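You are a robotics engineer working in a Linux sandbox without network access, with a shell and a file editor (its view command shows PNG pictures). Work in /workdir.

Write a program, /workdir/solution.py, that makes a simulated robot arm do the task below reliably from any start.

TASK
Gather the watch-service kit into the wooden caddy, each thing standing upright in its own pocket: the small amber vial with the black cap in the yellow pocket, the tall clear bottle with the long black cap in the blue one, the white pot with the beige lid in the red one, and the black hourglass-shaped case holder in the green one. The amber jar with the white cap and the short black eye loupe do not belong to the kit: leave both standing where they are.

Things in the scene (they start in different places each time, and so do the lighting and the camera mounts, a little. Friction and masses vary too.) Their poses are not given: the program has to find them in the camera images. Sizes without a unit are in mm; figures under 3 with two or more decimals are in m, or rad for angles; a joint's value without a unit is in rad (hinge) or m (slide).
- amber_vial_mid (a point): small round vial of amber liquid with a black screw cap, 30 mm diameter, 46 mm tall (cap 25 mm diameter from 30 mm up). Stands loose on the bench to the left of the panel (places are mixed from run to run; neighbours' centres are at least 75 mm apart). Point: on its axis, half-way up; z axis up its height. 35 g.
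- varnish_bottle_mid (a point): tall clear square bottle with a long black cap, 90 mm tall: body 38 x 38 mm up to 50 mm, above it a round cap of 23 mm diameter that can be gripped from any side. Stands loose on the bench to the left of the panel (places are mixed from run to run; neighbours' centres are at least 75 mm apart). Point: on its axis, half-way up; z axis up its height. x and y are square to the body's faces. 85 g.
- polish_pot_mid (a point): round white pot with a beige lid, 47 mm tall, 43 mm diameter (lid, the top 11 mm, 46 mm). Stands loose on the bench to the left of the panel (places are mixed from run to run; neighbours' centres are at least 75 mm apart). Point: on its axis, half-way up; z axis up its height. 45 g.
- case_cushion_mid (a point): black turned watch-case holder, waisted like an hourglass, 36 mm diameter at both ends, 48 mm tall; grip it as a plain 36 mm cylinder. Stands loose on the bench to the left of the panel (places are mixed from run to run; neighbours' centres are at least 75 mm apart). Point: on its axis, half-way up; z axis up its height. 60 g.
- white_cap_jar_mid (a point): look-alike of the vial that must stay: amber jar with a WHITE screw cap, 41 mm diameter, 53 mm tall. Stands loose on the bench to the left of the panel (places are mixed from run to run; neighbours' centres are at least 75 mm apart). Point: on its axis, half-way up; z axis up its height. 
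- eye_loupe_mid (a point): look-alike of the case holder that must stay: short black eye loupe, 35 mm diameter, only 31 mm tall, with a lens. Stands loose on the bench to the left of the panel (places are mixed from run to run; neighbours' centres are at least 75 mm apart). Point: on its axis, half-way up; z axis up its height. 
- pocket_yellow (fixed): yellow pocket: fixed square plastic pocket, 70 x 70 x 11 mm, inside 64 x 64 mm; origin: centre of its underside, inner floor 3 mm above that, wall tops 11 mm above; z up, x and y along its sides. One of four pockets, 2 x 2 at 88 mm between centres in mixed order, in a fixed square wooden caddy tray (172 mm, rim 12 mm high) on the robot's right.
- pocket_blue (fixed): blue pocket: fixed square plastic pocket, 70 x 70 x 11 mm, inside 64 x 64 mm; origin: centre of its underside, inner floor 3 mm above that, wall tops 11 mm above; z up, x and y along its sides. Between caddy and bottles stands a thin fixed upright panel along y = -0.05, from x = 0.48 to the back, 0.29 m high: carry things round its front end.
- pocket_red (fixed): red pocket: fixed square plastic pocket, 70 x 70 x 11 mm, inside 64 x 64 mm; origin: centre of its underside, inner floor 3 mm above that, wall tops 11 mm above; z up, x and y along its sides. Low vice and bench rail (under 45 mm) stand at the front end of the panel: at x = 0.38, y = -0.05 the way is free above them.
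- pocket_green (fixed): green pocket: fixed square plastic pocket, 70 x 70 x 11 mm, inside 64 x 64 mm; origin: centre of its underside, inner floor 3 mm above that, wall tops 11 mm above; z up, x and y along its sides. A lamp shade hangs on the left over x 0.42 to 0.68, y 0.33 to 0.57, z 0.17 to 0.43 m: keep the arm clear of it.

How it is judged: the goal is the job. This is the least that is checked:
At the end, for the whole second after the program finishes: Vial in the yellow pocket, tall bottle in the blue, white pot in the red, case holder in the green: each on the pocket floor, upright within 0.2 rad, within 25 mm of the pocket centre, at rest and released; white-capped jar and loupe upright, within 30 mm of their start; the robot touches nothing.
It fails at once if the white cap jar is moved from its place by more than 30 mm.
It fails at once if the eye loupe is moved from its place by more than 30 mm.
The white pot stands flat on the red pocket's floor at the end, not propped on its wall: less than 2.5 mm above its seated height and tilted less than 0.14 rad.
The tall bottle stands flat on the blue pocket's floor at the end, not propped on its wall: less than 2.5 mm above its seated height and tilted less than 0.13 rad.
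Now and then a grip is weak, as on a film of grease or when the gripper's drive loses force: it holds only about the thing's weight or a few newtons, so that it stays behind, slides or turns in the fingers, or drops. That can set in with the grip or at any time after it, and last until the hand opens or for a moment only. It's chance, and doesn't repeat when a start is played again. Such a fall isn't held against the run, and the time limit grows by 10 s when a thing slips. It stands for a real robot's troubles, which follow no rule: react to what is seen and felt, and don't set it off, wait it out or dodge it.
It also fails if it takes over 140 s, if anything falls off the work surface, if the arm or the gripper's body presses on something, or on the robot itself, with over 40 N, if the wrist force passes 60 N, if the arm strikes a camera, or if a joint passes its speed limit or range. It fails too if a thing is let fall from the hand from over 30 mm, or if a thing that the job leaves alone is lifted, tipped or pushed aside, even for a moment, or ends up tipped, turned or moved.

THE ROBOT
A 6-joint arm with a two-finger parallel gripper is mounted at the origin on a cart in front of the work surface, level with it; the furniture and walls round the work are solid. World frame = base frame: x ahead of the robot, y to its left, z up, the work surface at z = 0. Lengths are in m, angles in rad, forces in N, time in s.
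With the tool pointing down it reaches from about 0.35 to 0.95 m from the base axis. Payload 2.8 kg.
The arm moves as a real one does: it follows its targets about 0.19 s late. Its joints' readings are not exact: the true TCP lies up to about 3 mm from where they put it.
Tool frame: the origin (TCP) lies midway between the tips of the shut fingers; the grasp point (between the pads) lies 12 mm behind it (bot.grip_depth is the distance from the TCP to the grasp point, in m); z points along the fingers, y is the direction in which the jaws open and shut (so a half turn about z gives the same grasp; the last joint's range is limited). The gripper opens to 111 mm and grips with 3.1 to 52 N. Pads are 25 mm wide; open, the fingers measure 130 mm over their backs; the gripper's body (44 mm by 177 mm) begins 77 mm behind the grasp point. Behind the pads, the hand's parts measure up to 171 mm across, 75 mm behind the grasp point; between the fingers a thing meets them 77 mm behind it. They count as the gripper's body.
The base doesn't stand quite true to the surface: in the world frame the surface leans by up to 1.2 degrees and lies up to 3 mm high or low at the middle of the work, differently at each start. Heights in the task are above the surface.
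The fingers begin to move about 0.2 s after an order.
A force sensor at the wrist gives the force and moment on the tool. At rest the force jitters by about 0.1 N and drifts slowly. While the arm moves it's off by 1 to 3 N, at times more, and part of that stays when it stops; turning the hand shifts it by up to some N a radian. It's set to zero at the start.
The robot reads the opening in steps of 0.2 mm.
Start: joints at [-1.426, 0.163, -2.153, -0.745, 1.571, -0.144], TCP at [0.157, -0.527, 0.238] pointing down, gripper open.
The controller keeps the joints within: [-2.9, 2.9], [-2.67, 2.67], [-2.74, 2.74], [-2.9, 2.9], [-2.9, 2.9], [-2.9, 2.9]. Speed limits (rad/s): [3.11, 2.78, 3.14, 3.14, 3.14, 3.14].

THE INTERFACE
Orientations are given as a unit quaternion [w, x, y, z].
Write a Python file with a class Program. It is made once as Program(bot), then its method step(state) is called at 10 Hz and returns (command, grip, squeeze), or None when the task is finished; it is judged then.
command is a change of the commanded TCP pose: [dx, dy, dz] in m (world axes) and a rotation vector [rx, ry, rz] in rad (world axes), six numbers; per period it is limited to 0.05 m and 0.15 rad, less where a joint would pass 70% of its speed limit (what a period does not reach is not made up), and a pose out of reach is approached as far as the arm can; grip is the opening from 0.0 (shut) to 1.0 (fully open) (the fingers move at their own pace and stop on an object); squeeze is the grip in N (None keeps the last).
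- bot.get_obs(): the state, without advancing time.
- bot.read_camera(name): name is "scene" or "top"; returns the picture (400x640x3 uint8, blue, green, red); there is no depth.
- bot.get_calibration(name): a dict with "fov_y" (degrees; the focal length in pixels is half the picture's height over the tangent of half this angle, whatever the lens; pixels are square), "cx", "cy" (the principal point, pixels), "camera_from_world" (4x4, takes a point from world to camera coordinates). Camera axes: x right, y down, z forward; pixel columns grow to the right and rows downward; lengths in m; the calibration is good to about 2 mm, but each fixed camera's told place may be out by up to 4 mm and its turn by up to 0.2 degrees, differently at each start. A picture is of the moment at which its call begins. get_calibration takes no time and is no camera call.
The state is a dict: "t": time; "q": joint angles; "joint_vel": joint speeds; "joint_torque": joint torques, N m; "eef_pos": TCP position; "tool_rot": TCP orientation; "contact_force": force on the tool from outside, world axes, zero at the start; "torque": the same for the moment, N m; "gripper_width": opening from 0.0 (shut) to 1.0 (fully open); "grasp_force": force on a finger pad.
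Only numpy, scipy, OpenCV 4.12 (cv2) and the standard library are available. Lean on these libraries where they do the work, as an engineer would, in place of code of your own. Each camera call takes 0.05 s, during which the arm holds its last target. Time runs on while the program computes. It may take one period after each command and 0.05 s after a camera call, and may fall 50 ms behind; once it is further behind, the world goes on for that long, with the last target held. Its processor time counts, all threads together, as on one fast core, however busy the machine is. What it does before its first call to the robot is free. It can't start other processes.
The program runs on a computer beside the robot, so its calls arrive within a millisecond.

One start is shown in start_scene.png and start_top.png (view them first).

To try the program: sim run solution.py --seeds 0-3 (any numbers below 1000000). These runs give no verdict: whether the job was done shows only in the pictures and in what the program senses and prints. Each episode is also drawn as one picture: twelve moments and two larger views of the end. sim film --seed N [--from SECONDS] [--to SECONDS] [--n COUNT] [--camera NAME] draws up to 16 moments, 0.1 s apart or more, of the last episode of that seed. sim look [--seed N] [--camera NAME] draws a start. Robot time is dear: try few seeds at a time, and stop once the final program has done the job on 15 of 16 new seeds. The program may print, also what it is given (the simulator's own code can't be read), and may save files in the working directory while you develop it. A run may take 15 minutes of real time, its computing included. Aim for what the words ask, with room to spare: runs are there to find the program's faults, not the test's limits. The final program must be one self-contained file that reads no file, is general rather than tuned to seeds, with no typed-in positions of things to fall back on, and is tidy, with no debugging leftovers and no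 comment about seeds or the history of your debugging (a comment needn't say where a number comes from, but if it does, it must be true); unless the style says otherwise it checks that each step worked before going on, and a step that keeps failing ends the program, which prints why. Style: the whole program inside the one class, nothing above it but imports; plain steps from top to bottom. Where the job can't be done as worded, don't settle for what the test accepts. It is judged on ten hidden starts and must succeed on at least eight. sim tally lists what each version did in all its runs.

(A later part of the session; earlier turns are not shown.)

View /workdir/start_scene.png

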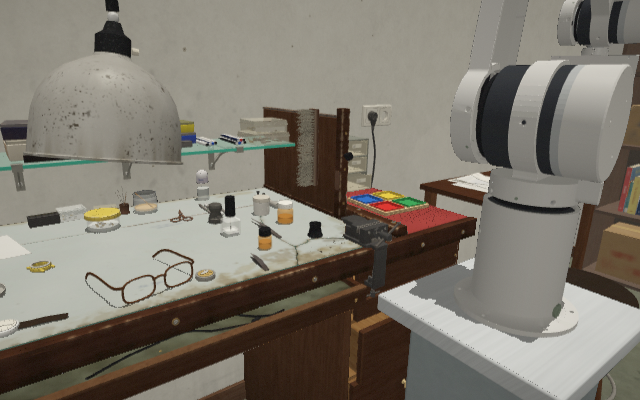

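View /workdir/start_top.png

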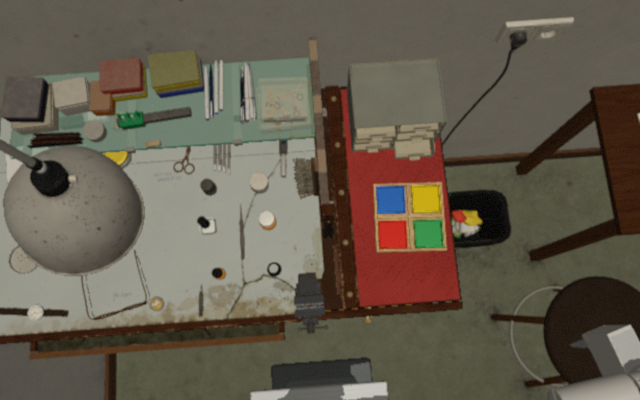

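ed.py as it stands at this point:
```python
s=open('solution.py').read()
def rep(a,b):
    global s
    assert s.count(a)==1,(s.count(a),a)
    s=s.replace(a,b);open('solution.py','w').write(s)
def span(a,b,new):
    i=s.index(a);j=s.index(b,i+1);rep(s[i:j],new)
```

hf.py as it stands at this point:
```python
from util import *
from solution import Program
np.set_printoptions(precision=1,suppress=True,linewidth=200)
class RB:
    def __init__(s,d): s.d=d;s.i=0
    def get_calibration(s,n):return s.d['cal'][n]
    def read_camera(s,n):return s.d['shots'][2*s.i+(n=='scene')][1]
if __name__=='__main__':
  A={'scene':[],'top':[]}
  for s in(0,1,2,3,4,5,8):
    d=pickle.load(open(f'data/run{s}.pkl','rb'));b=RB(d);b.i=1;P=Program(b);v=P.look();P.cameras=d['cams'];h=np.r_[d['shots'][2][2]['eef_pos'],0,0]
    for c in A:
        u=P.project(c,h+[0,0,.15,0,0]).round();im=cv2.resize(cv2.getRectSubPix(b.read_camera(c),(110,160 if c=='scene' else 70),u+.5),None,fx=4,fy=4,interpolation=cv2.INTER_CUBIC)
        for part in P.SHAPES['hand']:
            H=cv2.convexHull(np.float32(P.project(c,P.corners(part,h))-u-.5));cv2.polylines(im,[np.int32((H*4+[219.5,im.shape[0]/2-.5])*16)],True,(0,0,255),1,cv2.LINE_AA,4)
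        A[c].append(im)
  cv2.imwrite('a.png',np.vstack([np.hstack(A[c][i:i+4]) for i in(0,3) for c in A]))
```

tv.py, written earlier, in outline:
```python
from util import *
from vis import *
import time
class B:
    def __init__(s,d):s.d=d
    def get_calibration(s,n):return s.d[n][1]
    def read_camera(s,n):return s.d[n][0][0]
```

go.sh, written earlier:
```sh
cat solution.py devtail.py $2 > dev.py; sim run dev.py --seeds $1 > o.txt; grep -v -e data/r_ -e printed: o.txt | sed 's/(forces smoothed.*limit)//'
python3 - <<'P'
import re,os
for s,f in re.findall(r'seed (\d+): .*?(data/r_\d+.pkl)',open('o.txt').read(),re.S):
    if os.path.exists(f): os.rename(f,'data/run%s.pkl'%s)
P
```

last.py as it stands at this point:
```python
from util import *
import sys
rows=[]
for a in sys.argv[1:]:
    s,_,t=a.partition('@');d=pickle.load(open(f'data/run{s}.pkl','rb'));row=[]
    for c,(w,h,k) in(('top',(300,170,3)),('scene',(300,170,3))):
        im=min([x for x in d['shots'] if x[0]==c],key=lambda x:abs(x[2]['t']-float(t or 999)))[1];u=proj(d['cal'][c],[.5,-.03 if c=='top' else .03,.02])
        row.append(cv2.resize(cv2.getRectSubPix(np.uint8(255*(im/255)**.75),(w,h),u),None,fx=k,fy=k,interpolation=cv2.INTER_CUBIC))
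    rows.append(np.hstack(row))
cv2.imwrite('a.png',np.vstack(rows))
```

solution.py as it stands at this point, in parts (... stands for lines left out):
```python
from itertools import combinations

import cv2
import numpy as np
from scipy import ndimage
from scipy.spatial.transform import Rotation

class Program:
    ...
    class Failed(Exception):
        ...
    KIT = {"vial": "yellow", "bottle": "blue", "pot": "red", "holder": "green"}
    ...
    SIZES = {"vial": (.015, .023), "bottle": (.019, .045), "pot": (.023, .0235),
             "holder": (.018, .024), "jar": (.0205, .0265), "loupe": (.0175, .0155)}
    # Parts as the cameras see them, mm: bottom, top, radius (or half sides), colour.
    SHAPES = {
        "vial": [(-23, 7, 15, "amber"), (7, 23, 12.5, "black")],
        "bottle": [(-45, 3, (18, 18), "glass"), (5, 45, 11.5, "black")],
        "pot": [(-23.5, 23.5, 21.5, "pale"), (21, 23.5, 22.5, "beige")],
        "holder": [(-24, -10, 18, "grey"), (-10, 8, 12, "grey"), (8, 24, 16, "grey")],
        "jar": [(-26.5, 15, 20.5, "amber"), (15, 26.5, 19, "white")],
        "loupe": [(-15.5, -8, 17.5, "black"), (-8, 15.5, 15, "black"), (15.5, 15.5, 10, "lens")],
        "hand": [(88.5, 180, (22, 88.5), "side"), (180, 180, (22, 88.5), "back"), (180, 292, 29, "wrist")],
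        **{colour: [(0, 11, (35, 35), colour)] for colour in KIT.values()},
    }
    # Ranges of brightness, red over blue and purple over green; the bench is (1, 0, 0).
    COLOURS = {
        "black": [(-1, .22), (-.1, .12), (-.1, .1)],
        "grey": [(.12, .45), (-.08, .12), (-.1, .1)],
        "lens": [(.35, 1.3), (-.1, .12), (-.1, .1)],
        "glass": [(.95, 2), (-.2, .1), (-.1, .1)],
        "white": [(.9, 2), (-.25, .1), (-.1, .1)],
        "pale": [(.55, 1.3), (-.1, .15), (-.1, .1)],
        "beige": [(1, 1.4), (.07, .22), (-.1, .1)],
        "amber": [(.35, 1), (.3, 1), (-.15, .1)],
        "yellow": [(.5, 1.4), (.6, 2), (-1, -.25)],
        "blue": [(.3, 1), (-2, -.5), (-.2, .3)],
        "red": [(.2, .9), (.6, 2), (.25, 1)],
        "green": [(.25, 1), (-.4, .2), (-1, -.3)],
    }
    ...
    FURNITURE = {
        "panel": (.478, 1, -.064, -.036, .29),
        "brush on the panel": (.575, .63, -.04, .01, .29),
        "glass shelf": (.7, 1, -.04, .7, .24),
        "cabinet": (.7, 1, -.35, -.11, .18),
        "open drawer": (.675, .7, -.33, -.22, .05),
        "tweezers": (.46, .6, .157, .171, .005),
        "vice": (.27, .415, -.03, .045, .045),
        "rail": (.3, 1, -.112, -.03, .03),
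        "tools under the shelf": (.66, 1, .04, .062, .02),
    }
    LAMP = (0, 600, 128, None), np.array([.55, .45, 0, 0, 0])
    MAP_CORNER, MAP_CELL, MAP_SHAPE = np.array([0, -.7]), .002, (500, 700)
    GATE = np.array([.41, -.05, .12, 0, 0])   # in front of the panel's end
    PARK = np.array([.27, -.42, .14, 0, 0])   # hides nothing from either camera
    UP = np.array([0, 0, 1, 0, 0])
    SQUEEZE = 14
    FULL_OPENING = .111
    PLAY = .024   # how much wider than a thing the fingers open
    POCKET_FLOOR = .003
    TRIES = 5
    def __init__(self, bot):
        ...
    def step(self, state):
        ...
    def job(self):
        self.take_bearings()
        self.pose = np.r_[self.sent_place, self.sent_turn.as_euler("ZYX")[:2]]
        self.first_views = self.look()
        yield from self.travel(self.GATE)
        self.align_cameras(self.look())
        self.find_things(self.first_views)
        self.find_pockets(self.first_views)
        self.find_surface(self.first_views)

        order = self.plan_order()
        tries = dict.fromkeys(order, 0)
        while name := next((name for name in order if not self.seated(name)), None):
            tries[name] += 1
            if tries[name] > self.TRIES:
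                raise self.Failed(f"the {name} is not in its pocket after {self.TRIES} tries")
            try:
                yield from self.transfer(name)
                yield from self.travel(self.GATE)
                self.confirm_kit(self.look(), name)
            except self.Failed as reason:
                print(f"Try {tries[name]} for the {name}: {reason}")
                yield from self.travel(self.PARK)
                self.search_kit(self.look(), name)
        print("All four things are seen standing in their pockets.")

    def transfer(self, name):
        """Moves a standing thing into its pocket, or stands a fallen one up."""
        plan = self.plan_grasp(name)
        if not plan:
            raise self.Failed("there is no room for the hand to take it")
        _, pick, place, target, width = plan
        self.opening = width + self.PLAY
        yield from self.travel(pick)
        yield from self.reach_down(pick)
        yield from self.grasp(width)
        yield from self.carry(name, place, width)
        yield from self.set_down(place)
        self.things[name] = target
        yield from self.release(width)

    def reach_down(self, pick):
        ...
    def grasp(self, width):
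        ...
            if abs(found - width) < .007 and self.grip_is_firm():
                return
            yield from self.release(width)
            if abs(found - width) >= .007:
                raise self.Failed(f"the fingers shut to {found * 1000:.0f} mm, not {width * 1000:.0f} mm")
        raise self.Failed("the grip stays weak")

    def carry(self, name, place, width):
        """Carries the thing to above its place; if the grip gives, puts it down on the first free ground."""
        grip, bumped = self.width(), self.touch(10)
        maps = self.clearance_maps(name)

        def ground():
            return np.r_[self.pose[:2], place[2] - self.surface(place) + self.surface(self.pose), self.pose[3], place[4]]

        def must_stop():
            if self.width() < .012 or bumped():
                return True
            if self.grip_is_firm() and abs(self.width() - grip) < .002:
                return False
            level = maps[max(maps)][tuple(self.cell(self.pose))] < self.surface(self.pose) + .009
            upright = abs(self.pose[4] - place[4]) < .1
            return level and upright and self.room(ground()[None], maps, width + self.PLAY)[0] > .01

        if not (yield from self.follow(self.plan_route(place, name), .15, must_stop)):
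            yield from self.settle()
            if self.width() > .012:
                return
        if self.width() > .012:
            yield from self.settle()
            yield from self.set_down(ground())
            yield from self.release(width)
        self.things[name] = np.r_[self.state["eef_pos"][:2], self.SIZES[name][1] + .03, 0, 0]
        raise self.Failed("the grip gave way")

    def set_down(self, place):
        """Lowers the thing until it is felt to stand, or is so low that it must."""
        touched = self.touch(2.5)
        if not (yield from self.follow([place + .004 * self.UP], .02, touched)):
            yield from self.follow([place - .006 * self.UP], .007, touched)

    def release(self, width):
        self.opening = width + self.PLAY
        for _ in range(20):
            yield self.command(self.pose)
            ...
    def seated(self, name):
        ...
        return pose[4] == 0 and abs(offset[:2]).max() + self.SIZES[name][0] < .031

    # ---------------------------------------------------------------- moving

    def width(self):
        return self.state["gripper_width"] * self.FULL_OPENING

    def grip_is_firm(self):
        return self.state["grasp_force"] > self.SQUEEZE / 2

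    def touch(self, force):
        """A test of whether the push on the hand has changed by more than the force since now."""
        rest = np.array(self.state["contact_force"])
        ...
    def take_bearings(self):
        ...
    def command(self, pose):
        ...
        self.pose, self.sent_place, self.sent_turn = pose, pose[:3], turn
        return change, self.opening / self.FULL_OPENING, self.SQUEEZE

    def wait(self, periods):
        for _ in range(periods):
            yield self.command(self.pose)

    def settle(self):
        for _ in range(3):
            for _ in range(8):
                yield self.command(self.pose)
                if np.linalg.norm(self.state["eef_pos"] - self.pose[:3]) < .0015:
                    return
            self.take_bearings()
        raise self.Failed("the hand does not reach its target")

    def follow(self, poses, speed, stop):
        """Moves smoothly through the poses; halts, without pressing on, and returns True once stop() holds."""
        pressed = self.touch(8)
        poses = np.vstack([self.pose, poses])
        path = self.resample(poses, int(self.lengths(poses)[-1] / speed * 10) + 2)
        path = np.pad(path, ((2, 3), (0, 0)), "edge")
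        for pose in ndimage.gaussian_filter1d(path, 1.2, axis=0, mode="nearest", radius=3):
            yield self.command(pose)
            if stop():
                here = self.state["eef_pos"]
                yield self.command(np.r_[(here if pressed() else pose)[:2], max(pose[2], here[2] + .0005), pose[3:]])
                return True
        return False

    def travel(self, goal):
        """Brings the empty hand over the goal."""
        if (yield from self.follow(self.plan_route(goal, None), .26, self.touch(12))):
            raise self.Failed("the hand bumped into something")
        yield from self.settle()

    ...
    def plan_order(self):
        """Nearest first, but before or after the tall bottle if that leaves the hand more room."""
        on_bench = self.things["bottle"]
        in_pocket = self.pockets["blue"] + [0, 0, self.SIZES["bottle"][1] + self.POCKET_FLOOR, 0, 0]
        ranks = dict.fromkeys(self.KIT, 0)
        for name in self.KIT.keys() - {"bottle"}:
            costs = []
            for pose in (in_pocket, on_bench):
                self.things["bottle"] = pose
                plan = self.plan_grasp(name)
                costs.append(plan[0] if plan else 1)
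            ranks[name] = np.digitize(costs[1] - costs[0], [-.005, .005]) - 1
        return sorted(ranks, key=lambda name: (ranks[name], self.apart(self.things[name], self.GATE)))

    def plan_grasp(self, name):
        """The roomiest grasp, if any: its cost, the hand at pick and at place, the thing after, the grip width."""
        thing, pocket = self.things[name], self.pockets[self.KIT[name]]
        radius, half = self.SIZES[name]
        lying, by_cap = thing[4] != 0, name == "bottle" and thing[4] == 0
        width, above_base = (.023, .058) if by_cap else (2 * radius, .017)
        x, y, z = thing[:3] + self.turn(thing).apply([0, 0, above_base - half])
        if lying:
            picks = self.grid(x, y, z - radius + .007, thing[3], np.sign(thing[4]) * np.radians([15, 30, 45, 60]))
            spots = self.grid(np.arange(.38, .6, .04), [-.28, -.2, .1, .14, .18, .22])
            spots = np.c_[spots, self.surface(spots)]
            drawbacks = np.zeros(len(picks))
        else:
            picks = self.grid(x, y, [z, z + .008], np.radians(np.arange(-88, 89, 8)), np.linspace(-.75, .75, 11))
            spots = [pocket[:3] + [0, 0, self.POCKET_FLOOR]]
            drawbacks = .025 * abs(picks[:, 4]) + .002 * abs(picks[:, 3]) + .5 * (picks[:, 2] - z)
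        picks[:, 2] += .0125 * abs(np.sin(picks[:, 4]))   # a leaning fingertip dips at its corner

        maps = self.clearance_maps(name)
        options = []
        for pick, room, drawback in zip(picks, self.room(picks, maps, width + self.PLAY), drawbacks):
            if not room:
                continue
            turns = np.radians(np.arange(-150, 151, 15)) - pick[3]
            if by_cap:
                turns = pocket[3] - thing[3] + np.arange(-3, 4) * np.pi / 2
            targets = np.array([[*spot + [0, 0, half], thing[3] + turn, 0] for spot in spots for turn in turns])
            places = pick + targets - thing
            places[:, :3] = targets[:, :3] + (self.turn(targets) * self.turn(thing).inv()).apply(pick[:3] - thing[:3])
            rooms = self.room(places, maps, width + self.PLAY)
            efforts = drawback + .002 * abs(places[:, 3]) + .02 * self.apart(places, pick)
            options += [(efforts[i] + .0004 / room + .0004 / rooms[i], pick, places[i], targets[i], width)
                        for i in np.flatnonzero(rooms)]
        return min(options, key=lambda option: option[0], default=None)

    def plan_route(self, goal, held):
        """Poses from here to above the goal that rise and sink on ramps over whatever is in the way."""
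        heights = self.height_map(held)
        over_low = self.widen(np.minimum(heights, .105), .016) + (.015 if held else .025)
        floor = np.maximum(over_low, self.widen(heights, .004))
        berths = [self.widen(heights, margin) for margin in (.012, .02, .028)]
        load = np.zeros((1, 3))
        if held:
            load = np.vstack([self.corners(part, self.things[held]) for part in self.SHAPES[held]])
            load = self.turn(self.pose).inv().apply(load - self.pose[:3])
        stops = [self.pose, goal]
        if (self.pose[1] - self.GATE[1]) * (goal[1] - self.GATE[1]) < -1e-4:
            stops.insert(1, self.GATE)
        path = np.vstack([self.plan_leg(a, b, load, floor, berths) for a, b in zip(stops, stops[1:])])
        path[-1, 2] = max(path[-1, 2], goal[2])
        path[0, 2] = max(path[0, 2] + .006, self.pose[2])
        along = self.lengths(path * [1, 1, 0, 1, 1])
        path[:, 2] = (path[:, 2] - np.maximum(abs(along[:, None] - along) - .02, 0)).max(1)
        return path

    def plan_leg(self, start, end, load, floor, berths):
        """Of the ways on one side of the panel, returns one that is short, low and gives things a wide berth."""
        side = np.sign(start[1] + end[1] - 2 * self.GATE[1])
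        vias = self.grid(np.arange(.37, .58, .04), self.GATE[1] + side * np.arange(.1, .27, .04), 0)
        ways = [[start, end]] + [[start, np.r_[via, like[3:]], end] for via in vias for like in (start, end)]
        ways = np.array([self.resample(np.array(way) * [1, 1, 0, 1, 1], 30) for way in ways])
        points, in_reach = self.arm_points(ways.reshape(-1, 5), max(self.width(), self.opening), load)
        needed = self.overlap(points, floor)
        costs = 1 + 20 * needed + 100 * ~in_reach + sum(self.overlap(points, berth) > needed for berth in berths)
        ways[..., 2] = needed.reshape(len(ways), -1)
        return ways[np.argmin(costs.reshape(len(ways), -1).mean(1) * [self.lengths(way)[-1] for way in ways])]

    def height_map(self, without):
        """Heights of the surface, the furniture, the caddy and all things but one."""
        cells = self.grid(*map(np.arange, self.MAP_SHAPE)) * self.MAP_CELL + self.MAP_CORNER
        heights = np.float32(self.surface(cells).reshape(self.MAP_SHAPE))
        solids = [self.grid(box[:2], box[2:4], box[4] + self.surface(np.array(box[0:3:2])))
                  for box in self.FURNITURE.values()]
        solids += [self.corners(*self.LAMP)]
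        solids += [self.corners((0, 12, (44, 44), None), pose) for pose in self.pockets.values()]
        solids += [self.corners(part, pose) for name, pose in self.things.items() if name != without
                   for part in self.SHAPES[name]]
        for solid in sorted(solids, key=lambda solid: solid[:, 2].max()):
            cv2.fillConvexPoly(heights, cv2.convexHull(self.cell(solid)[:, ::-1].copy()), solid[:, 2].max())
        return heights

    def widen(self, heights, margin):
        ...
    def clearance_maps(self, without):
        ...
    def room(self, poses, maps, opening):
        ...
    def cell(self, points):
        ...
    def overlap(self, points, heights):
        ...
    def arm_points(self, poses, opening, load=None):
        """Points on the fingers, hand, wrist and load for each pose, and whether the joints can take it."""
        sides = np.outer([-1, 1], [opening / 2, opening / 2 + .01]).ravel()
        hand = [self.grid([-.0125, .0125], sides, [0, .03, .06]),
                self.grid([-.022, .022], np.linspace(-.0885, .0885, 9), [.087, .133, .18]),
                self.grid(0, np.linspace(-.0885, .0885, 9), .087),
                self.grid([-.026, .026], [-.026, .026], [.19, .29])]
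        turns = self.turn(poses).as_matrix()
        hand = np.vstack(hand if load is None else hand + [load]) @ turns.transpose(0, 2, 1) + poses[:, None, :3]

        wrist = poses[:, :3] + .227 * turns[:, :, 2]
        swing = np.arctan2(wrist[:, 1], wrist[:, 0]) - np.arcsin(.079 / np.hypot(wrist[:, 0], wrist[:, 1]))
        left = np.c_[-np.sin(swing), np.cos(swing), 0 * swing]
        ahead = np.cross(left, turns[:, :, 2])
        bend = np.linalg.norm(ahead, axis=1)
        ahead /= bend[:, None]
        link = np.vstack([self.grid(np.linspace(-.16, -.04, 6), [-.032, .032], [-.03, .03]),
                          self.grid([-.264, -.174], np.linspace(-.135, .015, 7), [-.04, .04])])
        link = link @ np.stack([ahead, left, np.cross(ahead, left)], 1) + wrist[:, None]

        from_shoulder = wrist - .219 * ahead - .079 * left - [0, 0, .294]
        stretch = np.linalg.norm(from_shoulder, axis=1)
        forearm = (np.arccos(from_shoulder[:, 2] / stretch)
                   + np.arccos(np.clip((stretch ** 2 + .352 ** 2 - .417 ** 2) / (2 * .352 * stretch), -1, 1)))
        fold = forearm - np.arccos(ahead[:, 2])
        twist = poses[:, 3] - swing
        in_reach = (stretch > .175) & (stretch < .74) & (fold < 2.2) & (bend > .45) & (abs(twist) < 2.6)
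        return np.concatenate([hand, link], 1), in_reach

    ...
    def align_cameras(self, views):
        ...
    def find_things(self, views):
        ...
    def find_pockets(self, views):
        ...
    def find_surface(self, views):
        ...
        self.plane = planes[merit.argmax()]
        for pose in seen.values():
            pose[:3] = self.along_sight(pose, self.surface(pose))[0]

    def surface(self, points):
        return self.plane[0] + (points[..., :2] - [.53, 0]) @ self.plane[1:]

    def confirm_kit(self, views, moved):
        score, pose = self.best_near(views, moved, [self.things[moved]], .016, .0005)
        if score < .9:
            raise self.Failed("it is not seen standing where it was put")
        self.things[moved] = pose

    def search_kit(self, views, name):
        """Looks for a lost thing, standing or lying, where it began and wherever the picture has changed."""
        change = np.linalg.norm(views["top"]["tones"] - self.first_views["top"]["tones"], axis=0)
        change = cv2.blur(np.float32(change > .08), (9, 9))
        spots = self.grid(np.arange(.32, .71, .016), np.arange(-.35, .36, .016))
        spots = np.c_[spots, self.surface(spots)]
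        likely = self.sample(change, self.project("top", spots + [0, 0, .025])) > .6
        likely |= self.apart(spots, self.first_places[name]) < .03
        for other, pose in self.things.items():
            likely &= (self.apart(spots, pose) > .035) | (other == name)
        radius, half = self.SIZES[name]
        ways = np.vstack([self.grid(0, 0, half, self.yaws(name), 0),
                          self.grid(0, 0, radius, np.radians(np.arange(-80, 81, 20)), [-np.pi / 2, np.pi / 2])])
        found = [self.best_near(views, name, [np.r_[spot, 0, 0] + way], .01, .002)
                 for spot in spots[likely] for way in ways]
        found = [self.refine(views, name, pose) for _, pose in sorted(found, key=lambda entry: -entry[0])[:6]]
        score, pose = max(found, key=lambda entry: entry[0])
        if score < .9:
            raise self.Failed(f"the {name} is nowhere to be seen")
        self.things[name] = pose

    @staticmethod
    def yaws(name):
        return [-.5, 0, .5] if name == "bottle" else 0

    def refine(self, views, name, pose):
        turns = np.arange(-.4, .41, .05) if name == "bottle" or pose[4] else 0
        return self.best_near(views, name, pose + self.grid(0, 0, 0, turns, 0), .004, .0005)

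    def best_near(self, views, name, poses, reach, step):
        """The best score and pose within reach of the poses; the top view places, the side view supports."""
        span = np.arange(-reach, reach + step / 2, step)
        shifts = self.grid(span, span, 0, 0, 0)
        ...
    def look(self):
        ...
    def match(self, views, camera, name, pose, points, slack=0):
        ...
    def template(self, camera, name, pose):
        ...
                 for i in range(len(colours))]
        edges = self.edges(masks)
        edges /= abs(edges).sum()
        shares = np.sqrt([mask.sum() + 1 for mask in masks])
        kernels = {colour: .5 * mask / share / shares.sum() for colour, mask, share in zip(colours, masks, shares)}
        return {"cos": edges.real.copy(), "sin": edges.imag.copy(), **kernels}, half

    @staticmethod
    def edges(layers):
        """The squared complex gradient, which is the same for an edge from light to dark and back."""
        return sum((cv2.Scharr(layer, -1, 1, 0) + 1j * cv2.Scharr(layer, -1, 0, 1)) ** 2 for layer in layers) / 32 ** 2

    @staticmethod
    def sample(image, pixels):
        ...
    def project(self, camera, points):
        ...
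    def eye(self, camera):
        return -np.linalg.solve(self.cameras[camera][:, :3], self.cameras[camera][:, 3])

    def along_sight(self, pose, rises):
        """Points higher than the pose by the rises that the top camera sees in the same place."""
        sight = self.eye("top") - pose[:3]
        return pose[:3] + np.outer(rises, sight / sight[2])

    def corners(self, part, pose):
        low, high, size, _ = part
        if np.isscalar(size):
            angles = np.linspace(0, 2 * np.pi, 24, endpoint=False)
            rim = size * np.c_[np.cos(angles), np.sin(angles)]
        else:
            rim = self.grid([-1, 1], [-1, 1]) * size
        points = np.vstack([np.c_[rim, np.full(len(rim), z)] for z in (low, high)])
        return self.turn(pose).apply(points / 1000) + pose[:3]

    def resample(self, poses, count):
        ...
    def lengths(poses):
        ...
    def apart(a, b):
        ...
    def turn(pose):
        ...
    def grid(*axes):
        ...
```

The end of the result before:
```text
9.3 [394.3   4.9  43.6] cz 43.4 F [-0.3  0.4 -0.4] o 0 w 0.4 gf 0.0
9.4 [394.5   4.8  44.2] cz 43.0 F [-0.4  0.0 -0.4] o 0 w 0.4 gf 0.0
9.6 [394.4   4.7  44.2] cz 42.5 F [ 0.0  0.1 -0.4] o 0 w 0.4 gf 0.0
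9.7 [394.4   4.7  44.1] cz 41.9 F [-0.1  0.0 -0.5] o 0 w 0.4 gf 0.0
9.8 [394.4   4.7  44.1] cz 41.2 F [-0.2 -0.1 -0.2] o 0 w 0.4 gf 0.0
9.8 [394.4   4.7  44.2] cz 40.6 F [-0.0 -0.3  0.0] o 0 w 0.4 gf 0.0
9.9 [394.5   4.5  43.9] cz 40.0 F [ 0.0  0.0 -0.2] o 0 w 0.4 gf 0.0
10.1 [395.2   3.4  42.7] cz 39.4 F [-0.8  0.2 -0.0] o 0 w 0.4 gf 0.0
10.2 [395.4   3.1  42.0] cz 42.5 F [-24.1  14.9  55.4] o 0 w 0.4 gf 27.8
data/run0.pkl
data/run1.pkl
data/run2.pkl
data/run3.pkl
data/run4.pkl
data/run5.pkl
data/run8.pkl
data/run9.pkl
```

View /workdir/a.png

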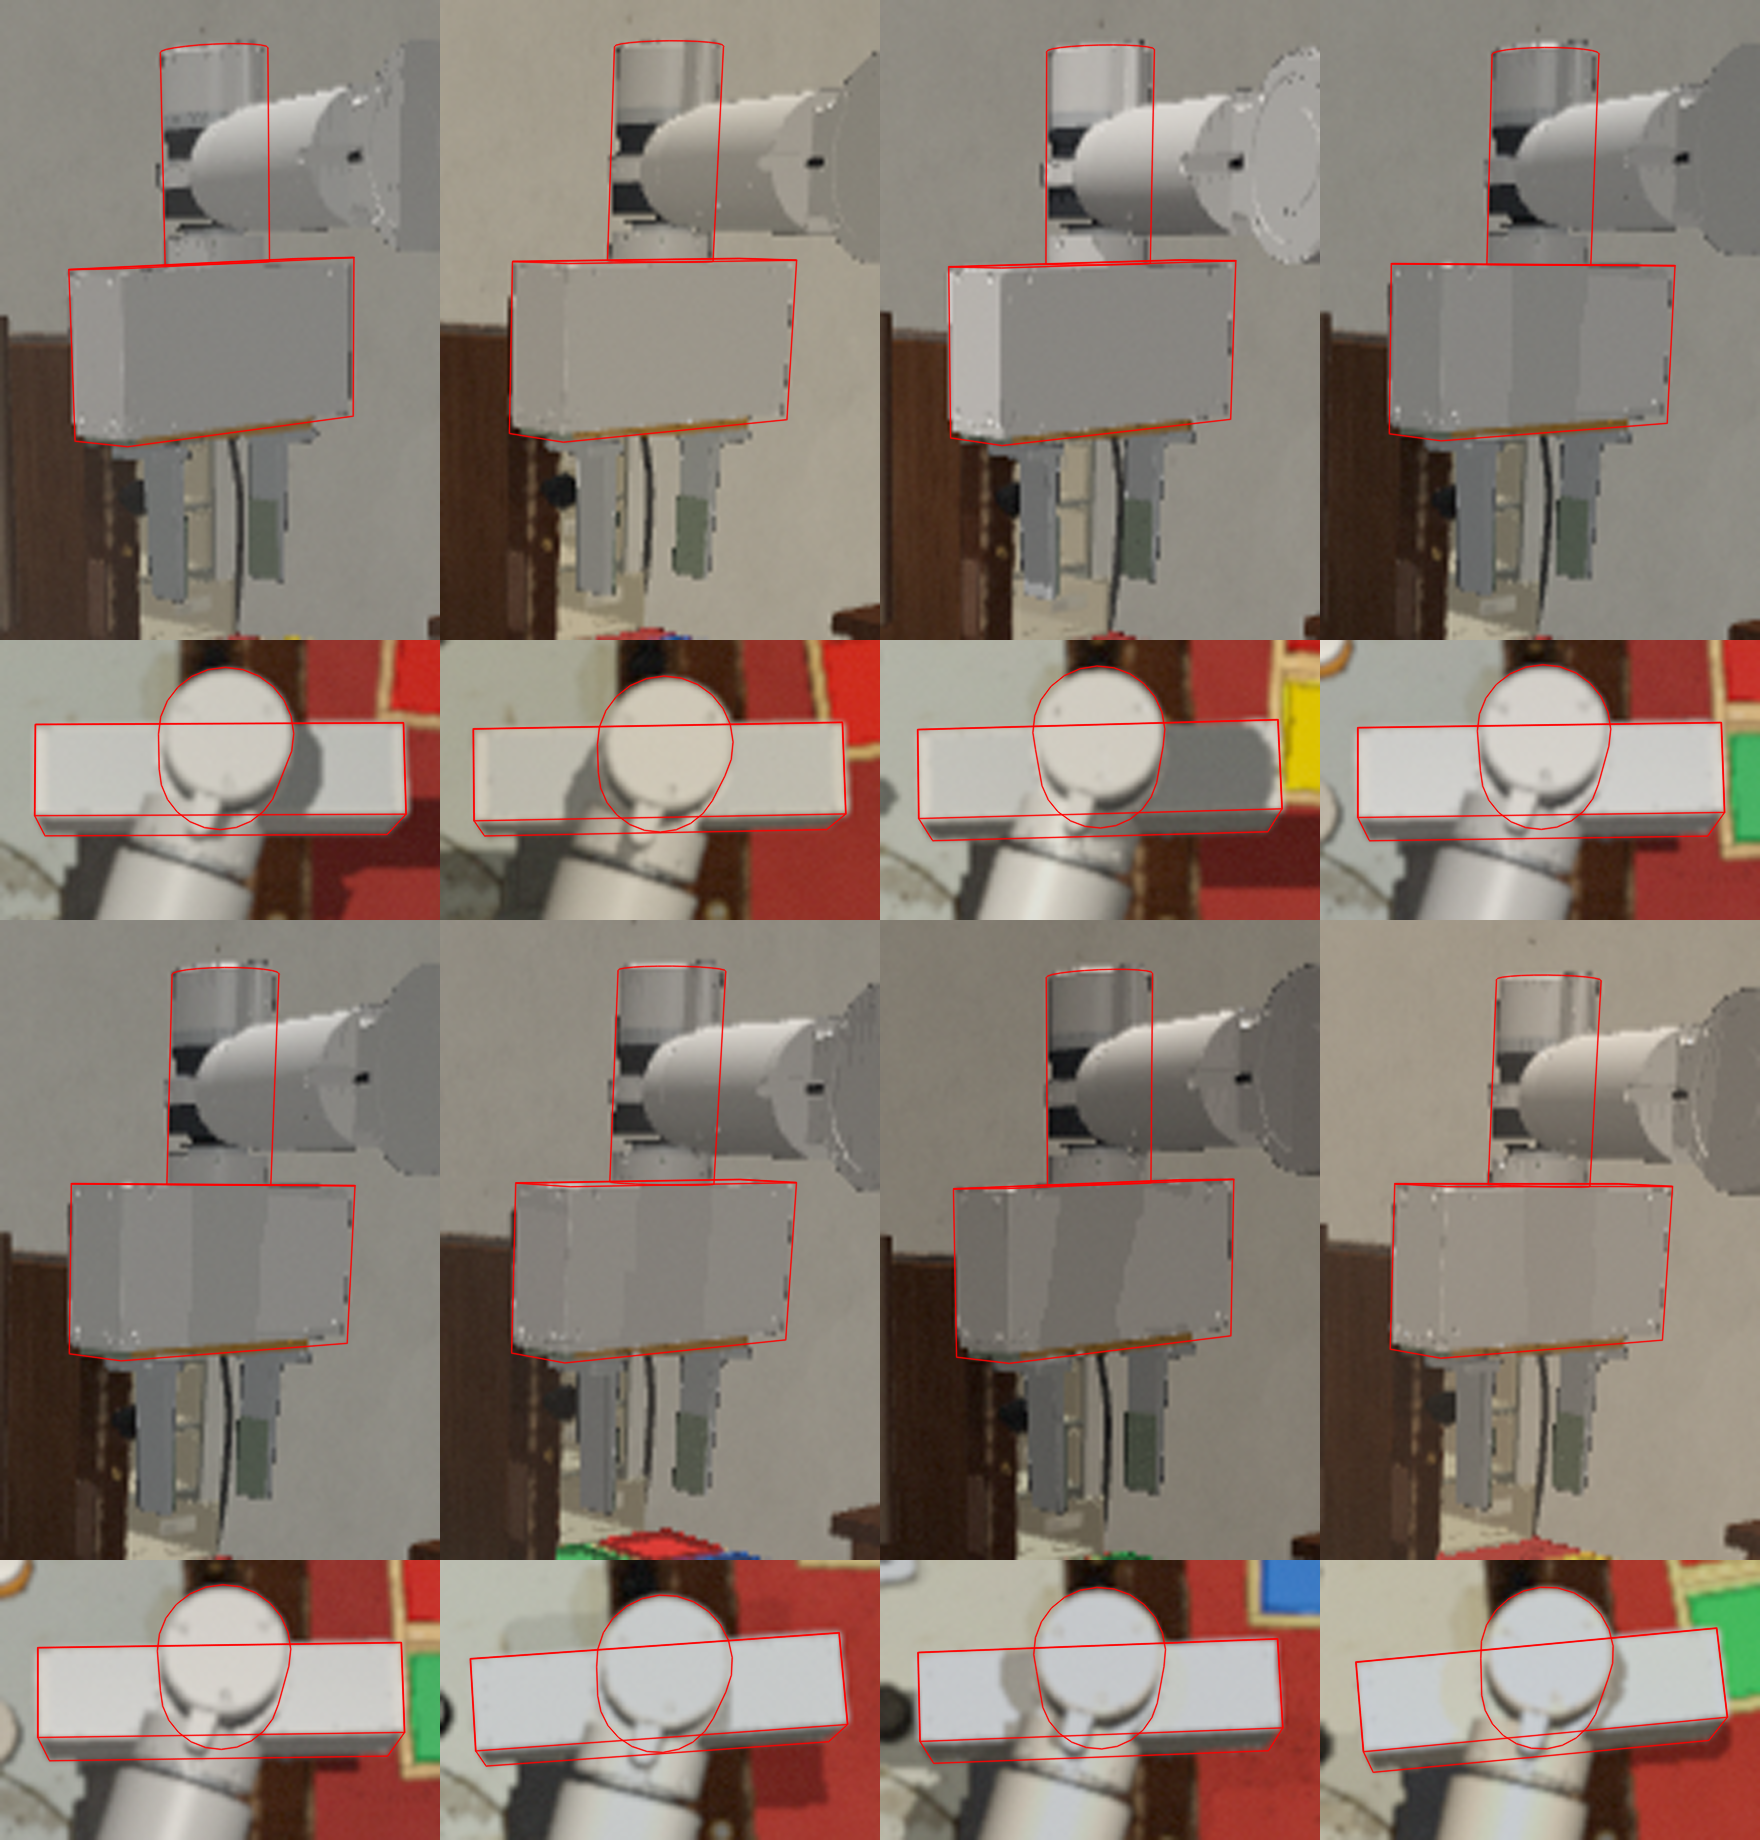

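```bash
cd /workdir; python3 - <<'E'
from ed import rep,span
import ed
rep('[(-24, -10, 18, "grey"), (-10, 8, 12, "grey"), (8, 24, 16, "grey")],','''[(-24, -11, 18, "grey"), (-11, -5, 15, "grey"), (-5, 6, 12, "grey"),
                   (6, 10, 14.5, "grey"), (10, 20, 16.5, "grey"), (20, 24, 14, "grey")],''')
rep('-.03, .045, .045)','-.03, .045, .047)')
rep('"rail": (.3, 1, -.112, -.03, .03),','"rail": (.3, 1, -.112, -.07, .03),\n        "strip beside the rail": (.3, 1, -.07, -.03, .008),')
rep('    LAMP =','    RIGHT_EDGE = -.37   # beyond it the hand may dip below the surface\n    LAMP =')
rep('self.surface(cells).reshape(self.MAP_SHAPE))','self.surface(cells) - .04 * (cells[:, 1] < self.RIGHT_EDGE)).reshape(self.MAP_SHAPE)')
span('            try:\n                yield from self.transfer','        print("All four','''            try:
                yield from self.transfer(name)
                yield from self.travel(self.GATE)
                self.confirm_kit(self.look(), name)
            except self.Failed as reason:
                if self.holding():
                    raise
                print(f"Try {tries[name]} for the {name}: {reason}")
                yield from self.travel(self.PARK)
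                self.search_kit(self.look(), name)
''')
rep('"""Moves a standing thing into its pocket, or stands a fallen one up."""','"""Moves a thing into its pocket or, if it has fallen, a stage nearer to that."""')
span('    def carry','    def set_down','''    def carry(self, name, place, width):
        """Carries the thing to above its place; if the grip gives, puts it down on the first free ground."""
        load = np.vstack([self.corners(part, self.things[name], 12) for part in self.SHAPES[name]])
        load = self.turn(self.pose).inv().apply(load - self.pose[:3])
        grip, bumped = self.width(), self.touch(10)
        maps = self.clearance_maps(name)

        def ground():
            height = place[2] - self.surface(place) + self.surface(self.pose) - self.POCKET_FLOOR
            return np.r_[self.pose[:2], height, self.pose[3], place[4]]

        def put_down_here():
            if self.grip_is_firm() and abs(self.width() - grip) < .002:
                return False
            level = maps[max(maps)][tuple(self.cell(self.pose))] < self.surface(self.pose) + .009
            upright = abs(self.pose[4] - place[4]) < .1
            return level and upright and self.room(ground()[None], maps, width + self.PLAY)[0] > .01

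        for gap in (.015, .04):   # a thing that bumps has slid down in the fingers and needs the wider gap
            route = self.plan_route(place, gap, name, load)
            halted = yield from self.follow(route, .15, lambda: not self.holding() or bumped() or put_down_here())
            yield from self.settle()
            if self.holding() and not halted:
                return
            if self.holding() and put_down_here():
                yield from self.set_down(ground())
                yield from self.release(width)
            if not self.holding():
                self.things[name] = np.r_[self.pose[:2], self.SIZES[name][1] + .03, 0, 0]
                raise self.Failed("the grip gave way")
        raise self.Failed(f"the {name} keeps bumping into something")

''')
rep('    def grip_is_firm','''    def holding(self):
        return self.opening == 0 and self.width() > .012

    def grip_is_firm''')
rep('''pose[3:]])
                return True''','''pose[3:]])
                yield from self.wait(2)
                return True''')
rep('self.plan_route(goal, None)','self.plan_route(goal, .025)')
span('    def settle','    def follow','''    def settle(self):
        for tolerance in (.0015, .002, .003):
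            for _ in range(8):
                yield self.command(self.pose)
                if np.linalg.norm(self.state["eef_pos"] - self.pose[:3]) < tolerance:
                    return
            self.take_bearings()
        raise self.Failed("the hand does not reach its target")

''')
span('    def plan_grasp','        stops = [self.pose, goal]','''    def plan_grasp(self, name):
        """The roomiest way to the best stage in reach, if any: cost, pick, place, the thing after, grip width."""
        thing, pocket = self.things[name], self.pockets[self.KIT[name]]
        radius, half = self.SIZES[name]
        spots = self.grid([.37, .41, .5], [-.3, -.22, .12, .2])
        spots = np.c_[spots, self.surface(spots)]
        if thing[4] == 0:
            stages = [([pocket[:3] + [0, 0, self.POCKET_FLOOR + half]], 0), (spots + [0, 0, half], 0)]
        else:
            stages = [(spots + [0, 0, half], 0), (spots + [0, 0, radius], thing[4])]
        picks, drawbacks, width = self.ways_to_grip(name)
        maps = self.clearance_maps(name)
        pick_rooms = self.room(picks, maps, width + self.PLAY)

        for stage, (middles, lean) in enumerate(stages):
            into_pocket = len(middles) == 1
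            if not into_pocket:
                middles = middles[maps[max(maps)][tuple(self.cell(middles).T)] < self.surface(middles) + .009]
            options = []
            for pick, room, drawback in compress(zip(picks, pick_rooms, drawbacks), pick_rooms):
                yaws = thing[3] - pick[3] + np.radians(np.arange(-150, 151, 15))
                if lean:
                    yaws = np.radians([-270, 90])   # with its top to the left a thing is easy to stand up
                elif into_pocket and name == "bottle":
                    yaws = pocket[3] + np.arange(-4, 5) * np.pi / 2
                targets = np.array([[*middle, yaw, lean] for middle in middles for yaw in yaws])
                places = pick + (targets - thing) * [0, 0, 0, 1, np.cos(pick[3] - thing[3])]
                turns = self.turn(targets) * self.turn(thing).inv()
                places[:, :3] = targets[:, :3] + turns.apply(pick[:3] - thing[:3])
                rooms = self.room(places, maps, width + self.PLAY)
                efforts = stage + drawback + abs(places[:, 3:]) @ [.002, .005] + .02 * self.apart(places, pick)
                options += [(efforts[i] + .0004 / room + .0004 / rooms[i], pick, places[i], targets[i], width)
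                            for i in np.flatnonzero(rooms)]
            if options:
                return min(options, key=lambda option: option[0])
        return None

    def ways_to_grip(self, name):
        """Hand poses that grip the thing across its axis, how much less each is liked, and the grip width."""
        thing = self.things[name]
        radius, half = self.SIZES[name]
        if thing[4] == 0:
            width, above_base = (.023, .058) if name == "bottle" else (2 * radius, .017)
            x, y, z = thing[:3] + [0, 0, above_base - half]
            picks = self.grid(x, y, [z, z + .008], np.radians(np.arange(-88, 89, 8)), np.linspace(-.75, .75, 11))
            drawbacks = abs(picks[:, 3:]) @ [.002, .02] + .5 * (picks[:, 2] - z)
        else:
            width = 2 * radius
            x, y, z = thing[:3] + self.turn(thing).apply([0, 0, .028 - half]) - [0, 0, .006]
            picks = self.grid(x, y, [z, z + .005], thing[3] + np.arange(-2, 3) * np.pi, np.linspace(-1, 1, 11))
            drawbacks = .002 * abs(picks[:, 3]) + 2 * (picks[:, 2] - z)
        picks[:, 2] += .0125 * abs(np.sin(picks[:, 4]))   # a leaning fingertip dips at its corner
        return picks, drawbacks, width

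    def plan_route(self, goal, gap, held=None, load=((0, 0, 0),)):
        """Poses from here to above the goal, round the panel, on ramps that keep the gap over all below."""
        heights = self.height_map(held)
        floor = np.maximum(self.widen(np.minimum(heights, .105), .016) + gap, self.widen(heights, .004))
        berths = [self.widen(heights, margin) for margin in (.012, .02, .028)]
''')
rep('import combinations','import combinations, compress')
rep('plan[0] if plan else 1)','plan[0] if plan else 2)')
rep('''        twist = poses[:, 3] - swing
        in_reach = (stretch > .175) & (stretch < .74) & (fold < 2.2) & (bend > .45) & (abs(twist) < 2.6)
''','''        twist = np.maximum(abs(poses[:, 3] - swing), np.arccos(np.clip((ahead * turns[:, :, 0]).sum(1), -1, 1)))
        in_reach = (stretch > .172) & (stretch < .74) & (fold < 2.2) & (bend > .55) & (twist < 2.75)
''')
rep('def corners(self, part, pose):','def corners(self, part, pose, count=24):');rep('np.pi, 24, endpoint','np.pi, count, endpoint')
span('    def confirm_kit','    @staticmethod\n    def yaws','''    def confirm_kit(self, views, moved):
        """Looks again at the thing just moved and at those placed before it."""
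        for name in self.KIT:
            if (name == moved or self.seated(name)) and not self.relocate(views, name, [self.things[name]]):
                raise self.Failed(f"the {name} is not seen where it was put")

    def search_kit(self, views, moved):
        """Looks for each lost thing where it began and wherever the top picture has changed."""
        change = np.linalg.norm(views["top"]["tones"] - self.first_views["top"]["tones"], axis=0)
        spots = self.grid(np.arange(.32, .71, .016), np.arange(-.35, .36, .016), .025)
        changed = self.sample(cv2.blur(np.float32(change > .08), (9, 9)), self.project("top", spots)) > .6
        for name in self.KIT:
            if name != moved and self.relocate(views, name, [self.things[name]]):
                continue
            likely = changed | (self.apart(spots, self.first_places[name]) < .025)
            for other in self.things.keys() - {name}:
                likely &= self.apart(spots, self.things[other]) > .035
            if not likely.any() or not self.relocate(views, name, spots[likely]):
                raise self.Failed(f"the {name} is nowhere to be seen")

    def relocate(self, views, name, spots):
        """Notes the thing's pose and returns True if it is seen, standing or lying, near one of the spots."""
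        radius, half = self.SIZES[name]
        ways = np.vstack([self.grid(0, 0, half, self.yaws(name), 0),
                          self.grid(0, 0, radius, np.radians(np.arange(-180, 180, 30)), np.pi / 2)])
        found = [self.best_near(views, name, [way + [*spot[:2], self.surface(spot), 0, 0] for spot in spots], .012, .002)
                 for way in ways]
        found = [self.refine(views, name, pose) for _, pose in sorted(found, key=lambda entry: -entry[0])[:5]]
        score, pose = max(found, key=lambda entry: entry[0])
        if score > 1:
            self.things[name] = pose
        return score > 1

''')
E
cat > mg.py <<'E'
from hf import *
import sys
for s in sys.argv[1:]:
    d=pickle.load(open(f'data/run{s}.pkl','rb'));b=RB(d);P=Program(b);v0=P.look();b.i=len(d['shots'])//2-1;v=P.look();P.cameras=d['cams'];P.plane=d['plane'];o=''
    for n in P.KIT:
        p=d['things'][n];r,h=P.SIZES[n];z=P.surface(p)
        st=P.grid(*p[:2],z+h,np.arange(-.8,.8,.1) if n=='bottle' else 0,0);ly=P.grid(*p[:2],z+r,np.arange(-3.14,3.14,.1),np.pi/2)
        f=lambda v,q:P.best_near(v,n,q,.014,.001)[0]
        o+=' %s st %.2f ly %.2f empty %.2f |'%(n[:3],f(v,st),f(v,ly),max(f(v0,st),f(v0,ly)))
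        if p[4]: o+='ENDS %.3f %.3f'%(P.refine(v,n,p)[0],P.refine(v,n,p+[0,0,0,np.pi,0])[0])
    print(s,o)
E
python3 mg.py 0 1 2 3 4 5 8
cat > d3.py <<'E'
from tv import B,load,np,time
from solution import Program
np.set_printoptions(precision=2,linewidth=200)
for s in(5,8):
  P=Program(B(load(s)));v=P.look();P.find_things(v);P.find_pockets(v);P.state={'gripper_width':.3};P.opening=0
  for xy in((.362,-.175),(.40,-.25) if s==5 else (.44,.12),(.47,.05),tuple(P.pockets['green'][:2])):
    o=''
    for h in np.radians(np.arange(-180,180,30)):
        P.things['holder']=np.r_[xy,.018+.003*(xy[0]>.45 and xy[1]<0),h,np.pi/2];r=P.plan_grasp('holder')
        if r is None:o+=' none';continue
        P.pose=r[1];path=P.plan_route(r[2],.015,'holder');ok=P.arm_points(path,.05)[1];P.pose=r[2];p2=P.plan_route(P.GATE,.025);ok2=P.arm_points(p2,.05)[1]
        o+=' %s(%.1f,%.1f|%.2f%s)'%('LAY' if r[3][4] else 'up',r[1][4],r[2][4],path[:,2].max(),'' if ok.all() and ok2.all() else ' X%d,%d'%((~ok).sum(),(~ok2).sum()))
    print(s,np.array(xy),o)
E
python3 d3.py
```

```text
0  via st 1.39 ly 0.90 empty 0.45 | bot st 1.34 ly 0.72 empty 0.41 | pot st 1.75 ly 1.27 empty 0.53 | hol st 1.76 ly 1.02 empty 0.50 |
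1  via st 1.56 ly 1.00 empty 0.41 | bot st 1.23 ly 0.70 empty 0.33 | pot st 1.74 ly 1.36 empty 0.53 | hol st 1.73 ly 1.03 empty 0.53 |
2  via st 1.50 ly 0.98 empty 0.48 | bot st 1.33 ly 0.68 empty 0.30 | pot st 1.68 ly 1.34 empty 0.59 | hol st 1.70 ly 1.03 empty 0.53 |
3  via st 1.43 ly 1.02 empty 0.49 | bot st 1.35 ly 0.67 empty 0.42 | pot st 1.79 ly 1.33 empty 0.59 | hol st 1.75 ly 1.01 empty 0.52 |
4  via st 1.57 ly 0.99 empty 0.48 | bot st 1.33 ly 0.61 empty 0.31 | pot st 1.56 ly 1.24 empty 0.78 | hol st 1.59 ly 1.10 empty 0.55 |
5  via st 1.54 ly 0.84 empty 1.54 | bot st 1.33 ly 0.80 empty 1.34 | pot st 1.43 ly 1.18 empty 1.44 | hol st 1.01 ly 1.45 empty 0.72 |ENDS 1.451 1.395
8  via st 1.69 ly 0.93 empty 1.69 | bot st 1.33 ly 0.83 empty 1.33 | pot st 1.40 ly 1.23 empty 1.39 | hol st 0.92 ly 1.79 empty 0.28 |ENDS 1.788 1.688
5 [ 0.36 -0.17]  up(0.0,1.6|0.04) up(0.0,1.6|0.04) up(-1.0,0.6|0.03) up(-0.8,0.8|0.03) up(1.0,-0.6|0.03 X0,1) up(1.0,-0.6|0.03 X0,1) up(1.0,-0.6|0.03 X0,1) up(0.4,-1.2|0.03) up(0.4,-1.2|0.03) up(0.0,1.6|0.04) up(0.0,1.6|0.04) up(0.0,1.6|0.04)
5 [ 0.4  -0.25]  up(-0.2,1.4|0.03) up(-1.0,0.6|0.03) up(-1.0,0.6|0.03) up(1.0,-0.6|0.03) up(1.0,-0.6|0.03) up(1.0,-0.6|0.03) up(1.0,-0.6|0.03) up(0.8,-0.8|0.03) up(0.4,-1.2|0.03) up(-0.2,1.4|0.03) up(-0.2,1.4|0.03) up(0.0,1.6|0.04)
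5 [0.47 0.05]  none LAY(0.2,0.2|0.04) up(0.0,1.6|0.06) up(-0.2,1.4|0.06) up(0.0,1.6|0.06) up(0.0,1.6|0.06) none up(-0.2,1.4|0.06 X4,0) up(-0.2,1.4|0.06) up(-1.0,0.6|0.03) up(0.0,1.6|0.06) up(-0.2,1.4|0.06)
5 [ 0.61 -0.28]  up(-0.6,1.0|0.04) up(-1.0,0.6|0.04) up(-1.0,0.6|0.04) none LAY(-0.6,-0.6|0.04 X5,0) LAY(-0.2,-0.2|0.04) up(-0.2,1.4|0.04) up(0.0,1.6|0.04) LAY(1.0,1.0|0.04) none up(-0.6,1.0|0.04) up(-0.4,1.2|0.04)
8 [ 0.36 -0.17]  up(0.0,1.6|0.04) up(0.0,1.6|0.04) up(-1.0,0.6|0.03) up(-0.8,0.8|0.03) up(1.0,-0.6|0.03 X0,1) up(1.0,-0.6|0.03 X0,1) up(1.0,-0.6|0.03 X0,1) up(0.4,-1.2|0.03) up(-0.4,1.2|0.03) up(0.0,1.6|0.04) up(0.0,1.6|0.04) up(0.0,1.6|0.04)
8 [0.44 0.12]  up(0.0,1.6|0.06) up(0.0,1.6|0.06) up(-0.2,1.4|0.06) up(-0.2,1.4|0.06) up(-0.2,1.4|0.06) up(0.4,-1.2|0.06) up(0.6,-1.0|0.46 X0,10) up(0.6,-1.0|0.54 X0,12) up(-0.6,1.0|0.03 X0,7) up(-0.6,1.0|0.03 X0,7) up(-0.8,0.8|0.04) up(-0.2,1.4|0.06)
8 [0.47 0.05]  none LAY(0.2,0.2|0.04) up(0.0,1.6|0.06) up(-0.2,1.4|0.06) up(0.0,1.6|0.06) up(0.0,1.6|0.06) none up(-0.2,1.4|0.06 X4,0) up(-0.4,1.2|0.06) up(-1.0,0.6|0.03) up(-0.4,1.2|0.06) up(-0.2,1.4|0.06)
8 [ 0.47 -0.19]  up(-0.2,1.4|0.04) up(-0.6,1.0|0.04) up(-1.0,0.6|0.04) up(-1.0,0.6|0.04) up(1.0,-0.6|0.04 X0,1) up(0.8,-0.8|0.04 X0,5) up(0.8,-0.8|0.04 X0,5) up(-0.2,1.4|0.04) up(-0.2,1.4|0.04) up(-0.2,1.4|0.04) up(-0.2,1.4|0.04) up(-0.2,1.4|0.04)
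```

```bash
cd /workdir; python3 - <<'E'
from ed import rep,span
rep('self.grid([.37, .41, .5], [-.3, -.22, .12, .2])','self.grid([.355, .37, .39, .41], [-.3, -.25, -.2])   # on the mat in front of the caddy')
rep('''        ways = [[start, end]] + [[start, np.r_[via, like[3:]], end] for via in vias for like in (start, end)]
        ways = np.array([self.resample(np.array(way) * [1, 1, 0, 1, 1], 30) for way in ways])
''','''        turns = np.unique(self.grid([start[3], end[3]], [start[4], end[4]]), axis=0)
        ways = [[start, end]] + [[start, np.r_[via, turn], end] for via in vias for turn in turns]
        ways = np.array([self.resample(np.array(way) * (1 - self.UP), 30) for way in ways]) + .05 * self.UP
''')
rep('''        needed = self.overlap(points, floor)
        costs = 1 + 20 * needed + 100 * ~in_reach + sum(self.overlap(points, berth) > needed for berth in berths)
        ways[..., 2] = needed.reshape(len(ways), -1)
''','''        rises = self.overlap(points, floor)
        costs = 2 + 20 * rises + 100 * ~in_reach + sum(self.overlap(points, berth) > rises for berth in berths)
        ways[..., 2] += rises.reshape(len(ways), -1)
''')
rep('path * [1, 1, 0, 1, 1]','path * (1 - self.UP)')
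rep('        path[-1, 2] = max(path[-1','        if path[:, 2].max() > .3:\n            raise self.Failed("there is no clear way for the hand")\n        path[-1, 2] = max(path[-1')
E
python3 d3.py
dr(){ sed "s/__DROPS__/$2/" drop.py > d_.py; bash go.sh $1 d_.py; }
dr 8 "{'holder':-0.13,'pot':-0.12}"; dr 4 "{'vial':-0.13,'bottle':-0.12}"
```

```text
5 [ 0.36 -0.17]  up(0.0,1.6|0.04) up(0.0,1.6|0.04) up(-1.0,0.6|0.03) up(-0.8,0.8|0.03) up(1.0,-0.6|0.03) up(1.0,-0.6|0.03) up(1.0,-0.6|0.03) up(0.4,-1.2|0.03 X0,4) up(0.4,-1.2|0.03 X0,4) up(0.0,1.6|0.04) up(0.0,1.6|0.04) up(0.0,1.6|0.04)
5 [ 0.4  -0.25]  up(-0.2,1.4|0.03) up(-1.0,0.6|0.03 X6,0) up(-1.0,0.6|0.03) up(-0.8,0.8|0.03) up(1.0,-0.6|0.03) up(1.0,-0.6|0.03) up(1.0,-0.6|0.03) up(0.8,-0.8|0.03) up(0.4,-1.2|0.03) up(-0.2,1.4|0.03) up(-0.2,1.4|0.03) up(0.0,1.6|0.04)
5 [0.47 0.05]  none LAY(0.2,0.2|0.06) up(0.0,1.6|0.06) up(-0.2,1.4|0.06) up(0.0,1.6|0.06) up(0.0,1.6|0.06) none up(-0.2,1.4|0.06) up(-0.2,1.4|0.06) up(-1.0,0.6|0.06) up(0.0,1.6|0.06) up(-0.2,1.4|0.06)
5 [ 0.61 -0.28]  up(-0.6,1.0|0.04) up(-1.0,0.6|0.04) up(-1.0,0.6|0.04) none LAY(-0.6,-0.6|0.04 X5,0) LAY(-0.2,-0.2|0.04) up(-0.2,1.4|0.04) up(0.0,1.6|0.04) LAY(-1.0,-1.0|0.04) none up(-0.6,1.0|0.04) up(-0.4,1.2|0.04)
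8 [ 0.36 -0.17]  up(0.0,1.6|0.04) up(0.0,1.6|0.04) up(-1.0,0.6|0.03) up(-0.8,0.8|0.03) up(1.0,-0.6|0.03) up(1.0,-0.6|0.03) up(1.0,-0.6|0.03) up(0.4,-1.2|0.03 X0,4) up(0.4,-1.2|0.03 X0,4) up(0.0,1.6|0.04) up(0.0,1.6|0.04) up(0.0,1.6|0.04)
8 [0.44 0.12]  up(0.0,1.6|0.06) up(0.0,1.6|0.06) up(-0.2,1.4|0.06) up(-0.2,1.4|0.06) up(-0.2,1.4|0.06) up(0.4,-1.2|0.06) up(0.4,-1.2|0.06) up(0.6,-1.0|0.06) up(0.6,-1.0|0.06) up(-0.6,1.0|0.06 X4,0) up(-0.8,0.8|0.06) up(-0.2,1.4|0.06)
8 [0.47 0.05]  none LAY(0.2,0.2|0.06) up(0.0,1.6|0.06) up(-0.2,1.4|0.06) up(0.0,1.6|0.06) up(0.0,1.6|0.06) none up(-0.2,1.4|0.06) up(0.4,-1.2|0.06) up(-1.0,0.6|0.06) up(-0.4,1.2|0.06 X2,0) up(-0.2,1.4|0.06)
8 [ 0.47 -0.19]  up(-0.2,1.4|0.04) up(-0.6,1.0|0.04) up(-1.0,0.6|0.04) up(-1.0,0.6|0.04) up(1.0,-0.6|0.04 X0,7) up(0.8,-0.8|0.04 X5,0) up(0.8,-0.8|0.04) up(-0.2,1.4|0.04) up(-0.2,1.4|0.04) up(-0.2,1.4|0.04) up(-0.2,1.4|0.04) up(-0.2,1.4|0.04)
seed 8: ran (32.57 s, 11.07 s of it while the program computed)
  peaks : {'wrist_N': 1.42, 'joint_speed': 0.3}
    4.1 shift [-0.9 -0.7 -0.2] [-2.9 -1.  -6.9]
    4.1 plane [-0.004 -0.006 -0.003]
    4.1 holder cost 0.036 [0.431 0.088 0.013 0.698 0.   ] [ 0.471 -0.196  0.017  0.     0.   ]
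    16.2   LETGO holder [ 0.41   -0.1375  0.0591  0.      0.    ]
    Try 1 for the holder: the grip gave way
    20.4   FOUND holder [ 0.361  -0.1345  0.0154 -2.968   1.5708] 1.5542552
    Try 2 for the holder: there is no room for the hand to take it
    22.8   FOUND holder [ 0.361  -0.1345  0.0154 -2.9916  1.5708] 1.5517102
    Try 3 for the holder: there is no room for the hand to take it
    25.1   FOUND holder [ 0.361  -0.135   0.0154 -2.968   1.5708] 1.5576959
    Try 4 for the holder: there is no room for the hand to take it
    27.4   FOUND holder [ 0.361  -0.1345  0.0154 -2.9916  1.5708] 1.5529206
    Try 5 for the holder: there is no room for the hand to take it
    29.8   FOUND holder [ 0.361  -0.1345  0.0154 -2.9916  1.5708] 1.5535331
    Stopped: the holder is not in its pocket after 5 tries
seed 8 drawn, picture: /workdir/pics/film_35_8.png
1 run
seed 4: ran (72.9 s, 6.2 s of it while the program computed)
  peaks : {'wrist_N': 19.98, 'joint_speed': 0.38}
    4.0 shift [ 2.3 -1.4  0.5] [-3.  -0.3 -7.7]
    4.0 plane [-0.005 -0.012 -0.006]
    4.0 vial cost 0.066 [ 0.646  0.088  0.025 -0.559 -0.6  ] [ 0.552 -0.198  0.031  0.524 -0.6  ]
    18.7   LETGO vial [ 0.4118 -0.1365  0.0763  0.0064 -0.0074]
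    Try 1 for the vial: the grip gave way
    22.7   FOUND vial [ 0.4305 -0.1595  0.0121 -0.2736  1.5708] 1.5346848
    22.7 vial cost 0.070 [ 0.435 -0.161  0.017 -0.274  1.   ] [ 0.407 -0.203  0.026  0.785 -0.571]
    38.6   down dz -0.9 w 24.8 gf 13.1
    41.7   seen 1.66 [ 2. -1.]
    41.7 vial cost 0.031 [ 0.412 -0.201  0.015  0.     0.   ] [ 0.552 -0.198  0.016  0.     0.   ]
    51.3   down dz 5.1 w 28.5 gf 14.0
    54.2   seen 1.57 [ 1. -1.]
    54.2 bottle cost 0.037 [ 0.539  0.105  0.052 -0.14   0.   ] [ 0.543 -0.286  0.058 -0.11   0.   ]
    62.8   LETGO bottle [ 0.41   -0.121   0.1021  0.      0.    ]
    68.0   down dz 30.0 w 22.3 gf 14.7
    71.0   seen 1.28 [-0.5  9. ]
    All four things are seen standing in their pockets.
seed 4 drawn, picture: /workdir/pics/film_36_4.png
1 run
```

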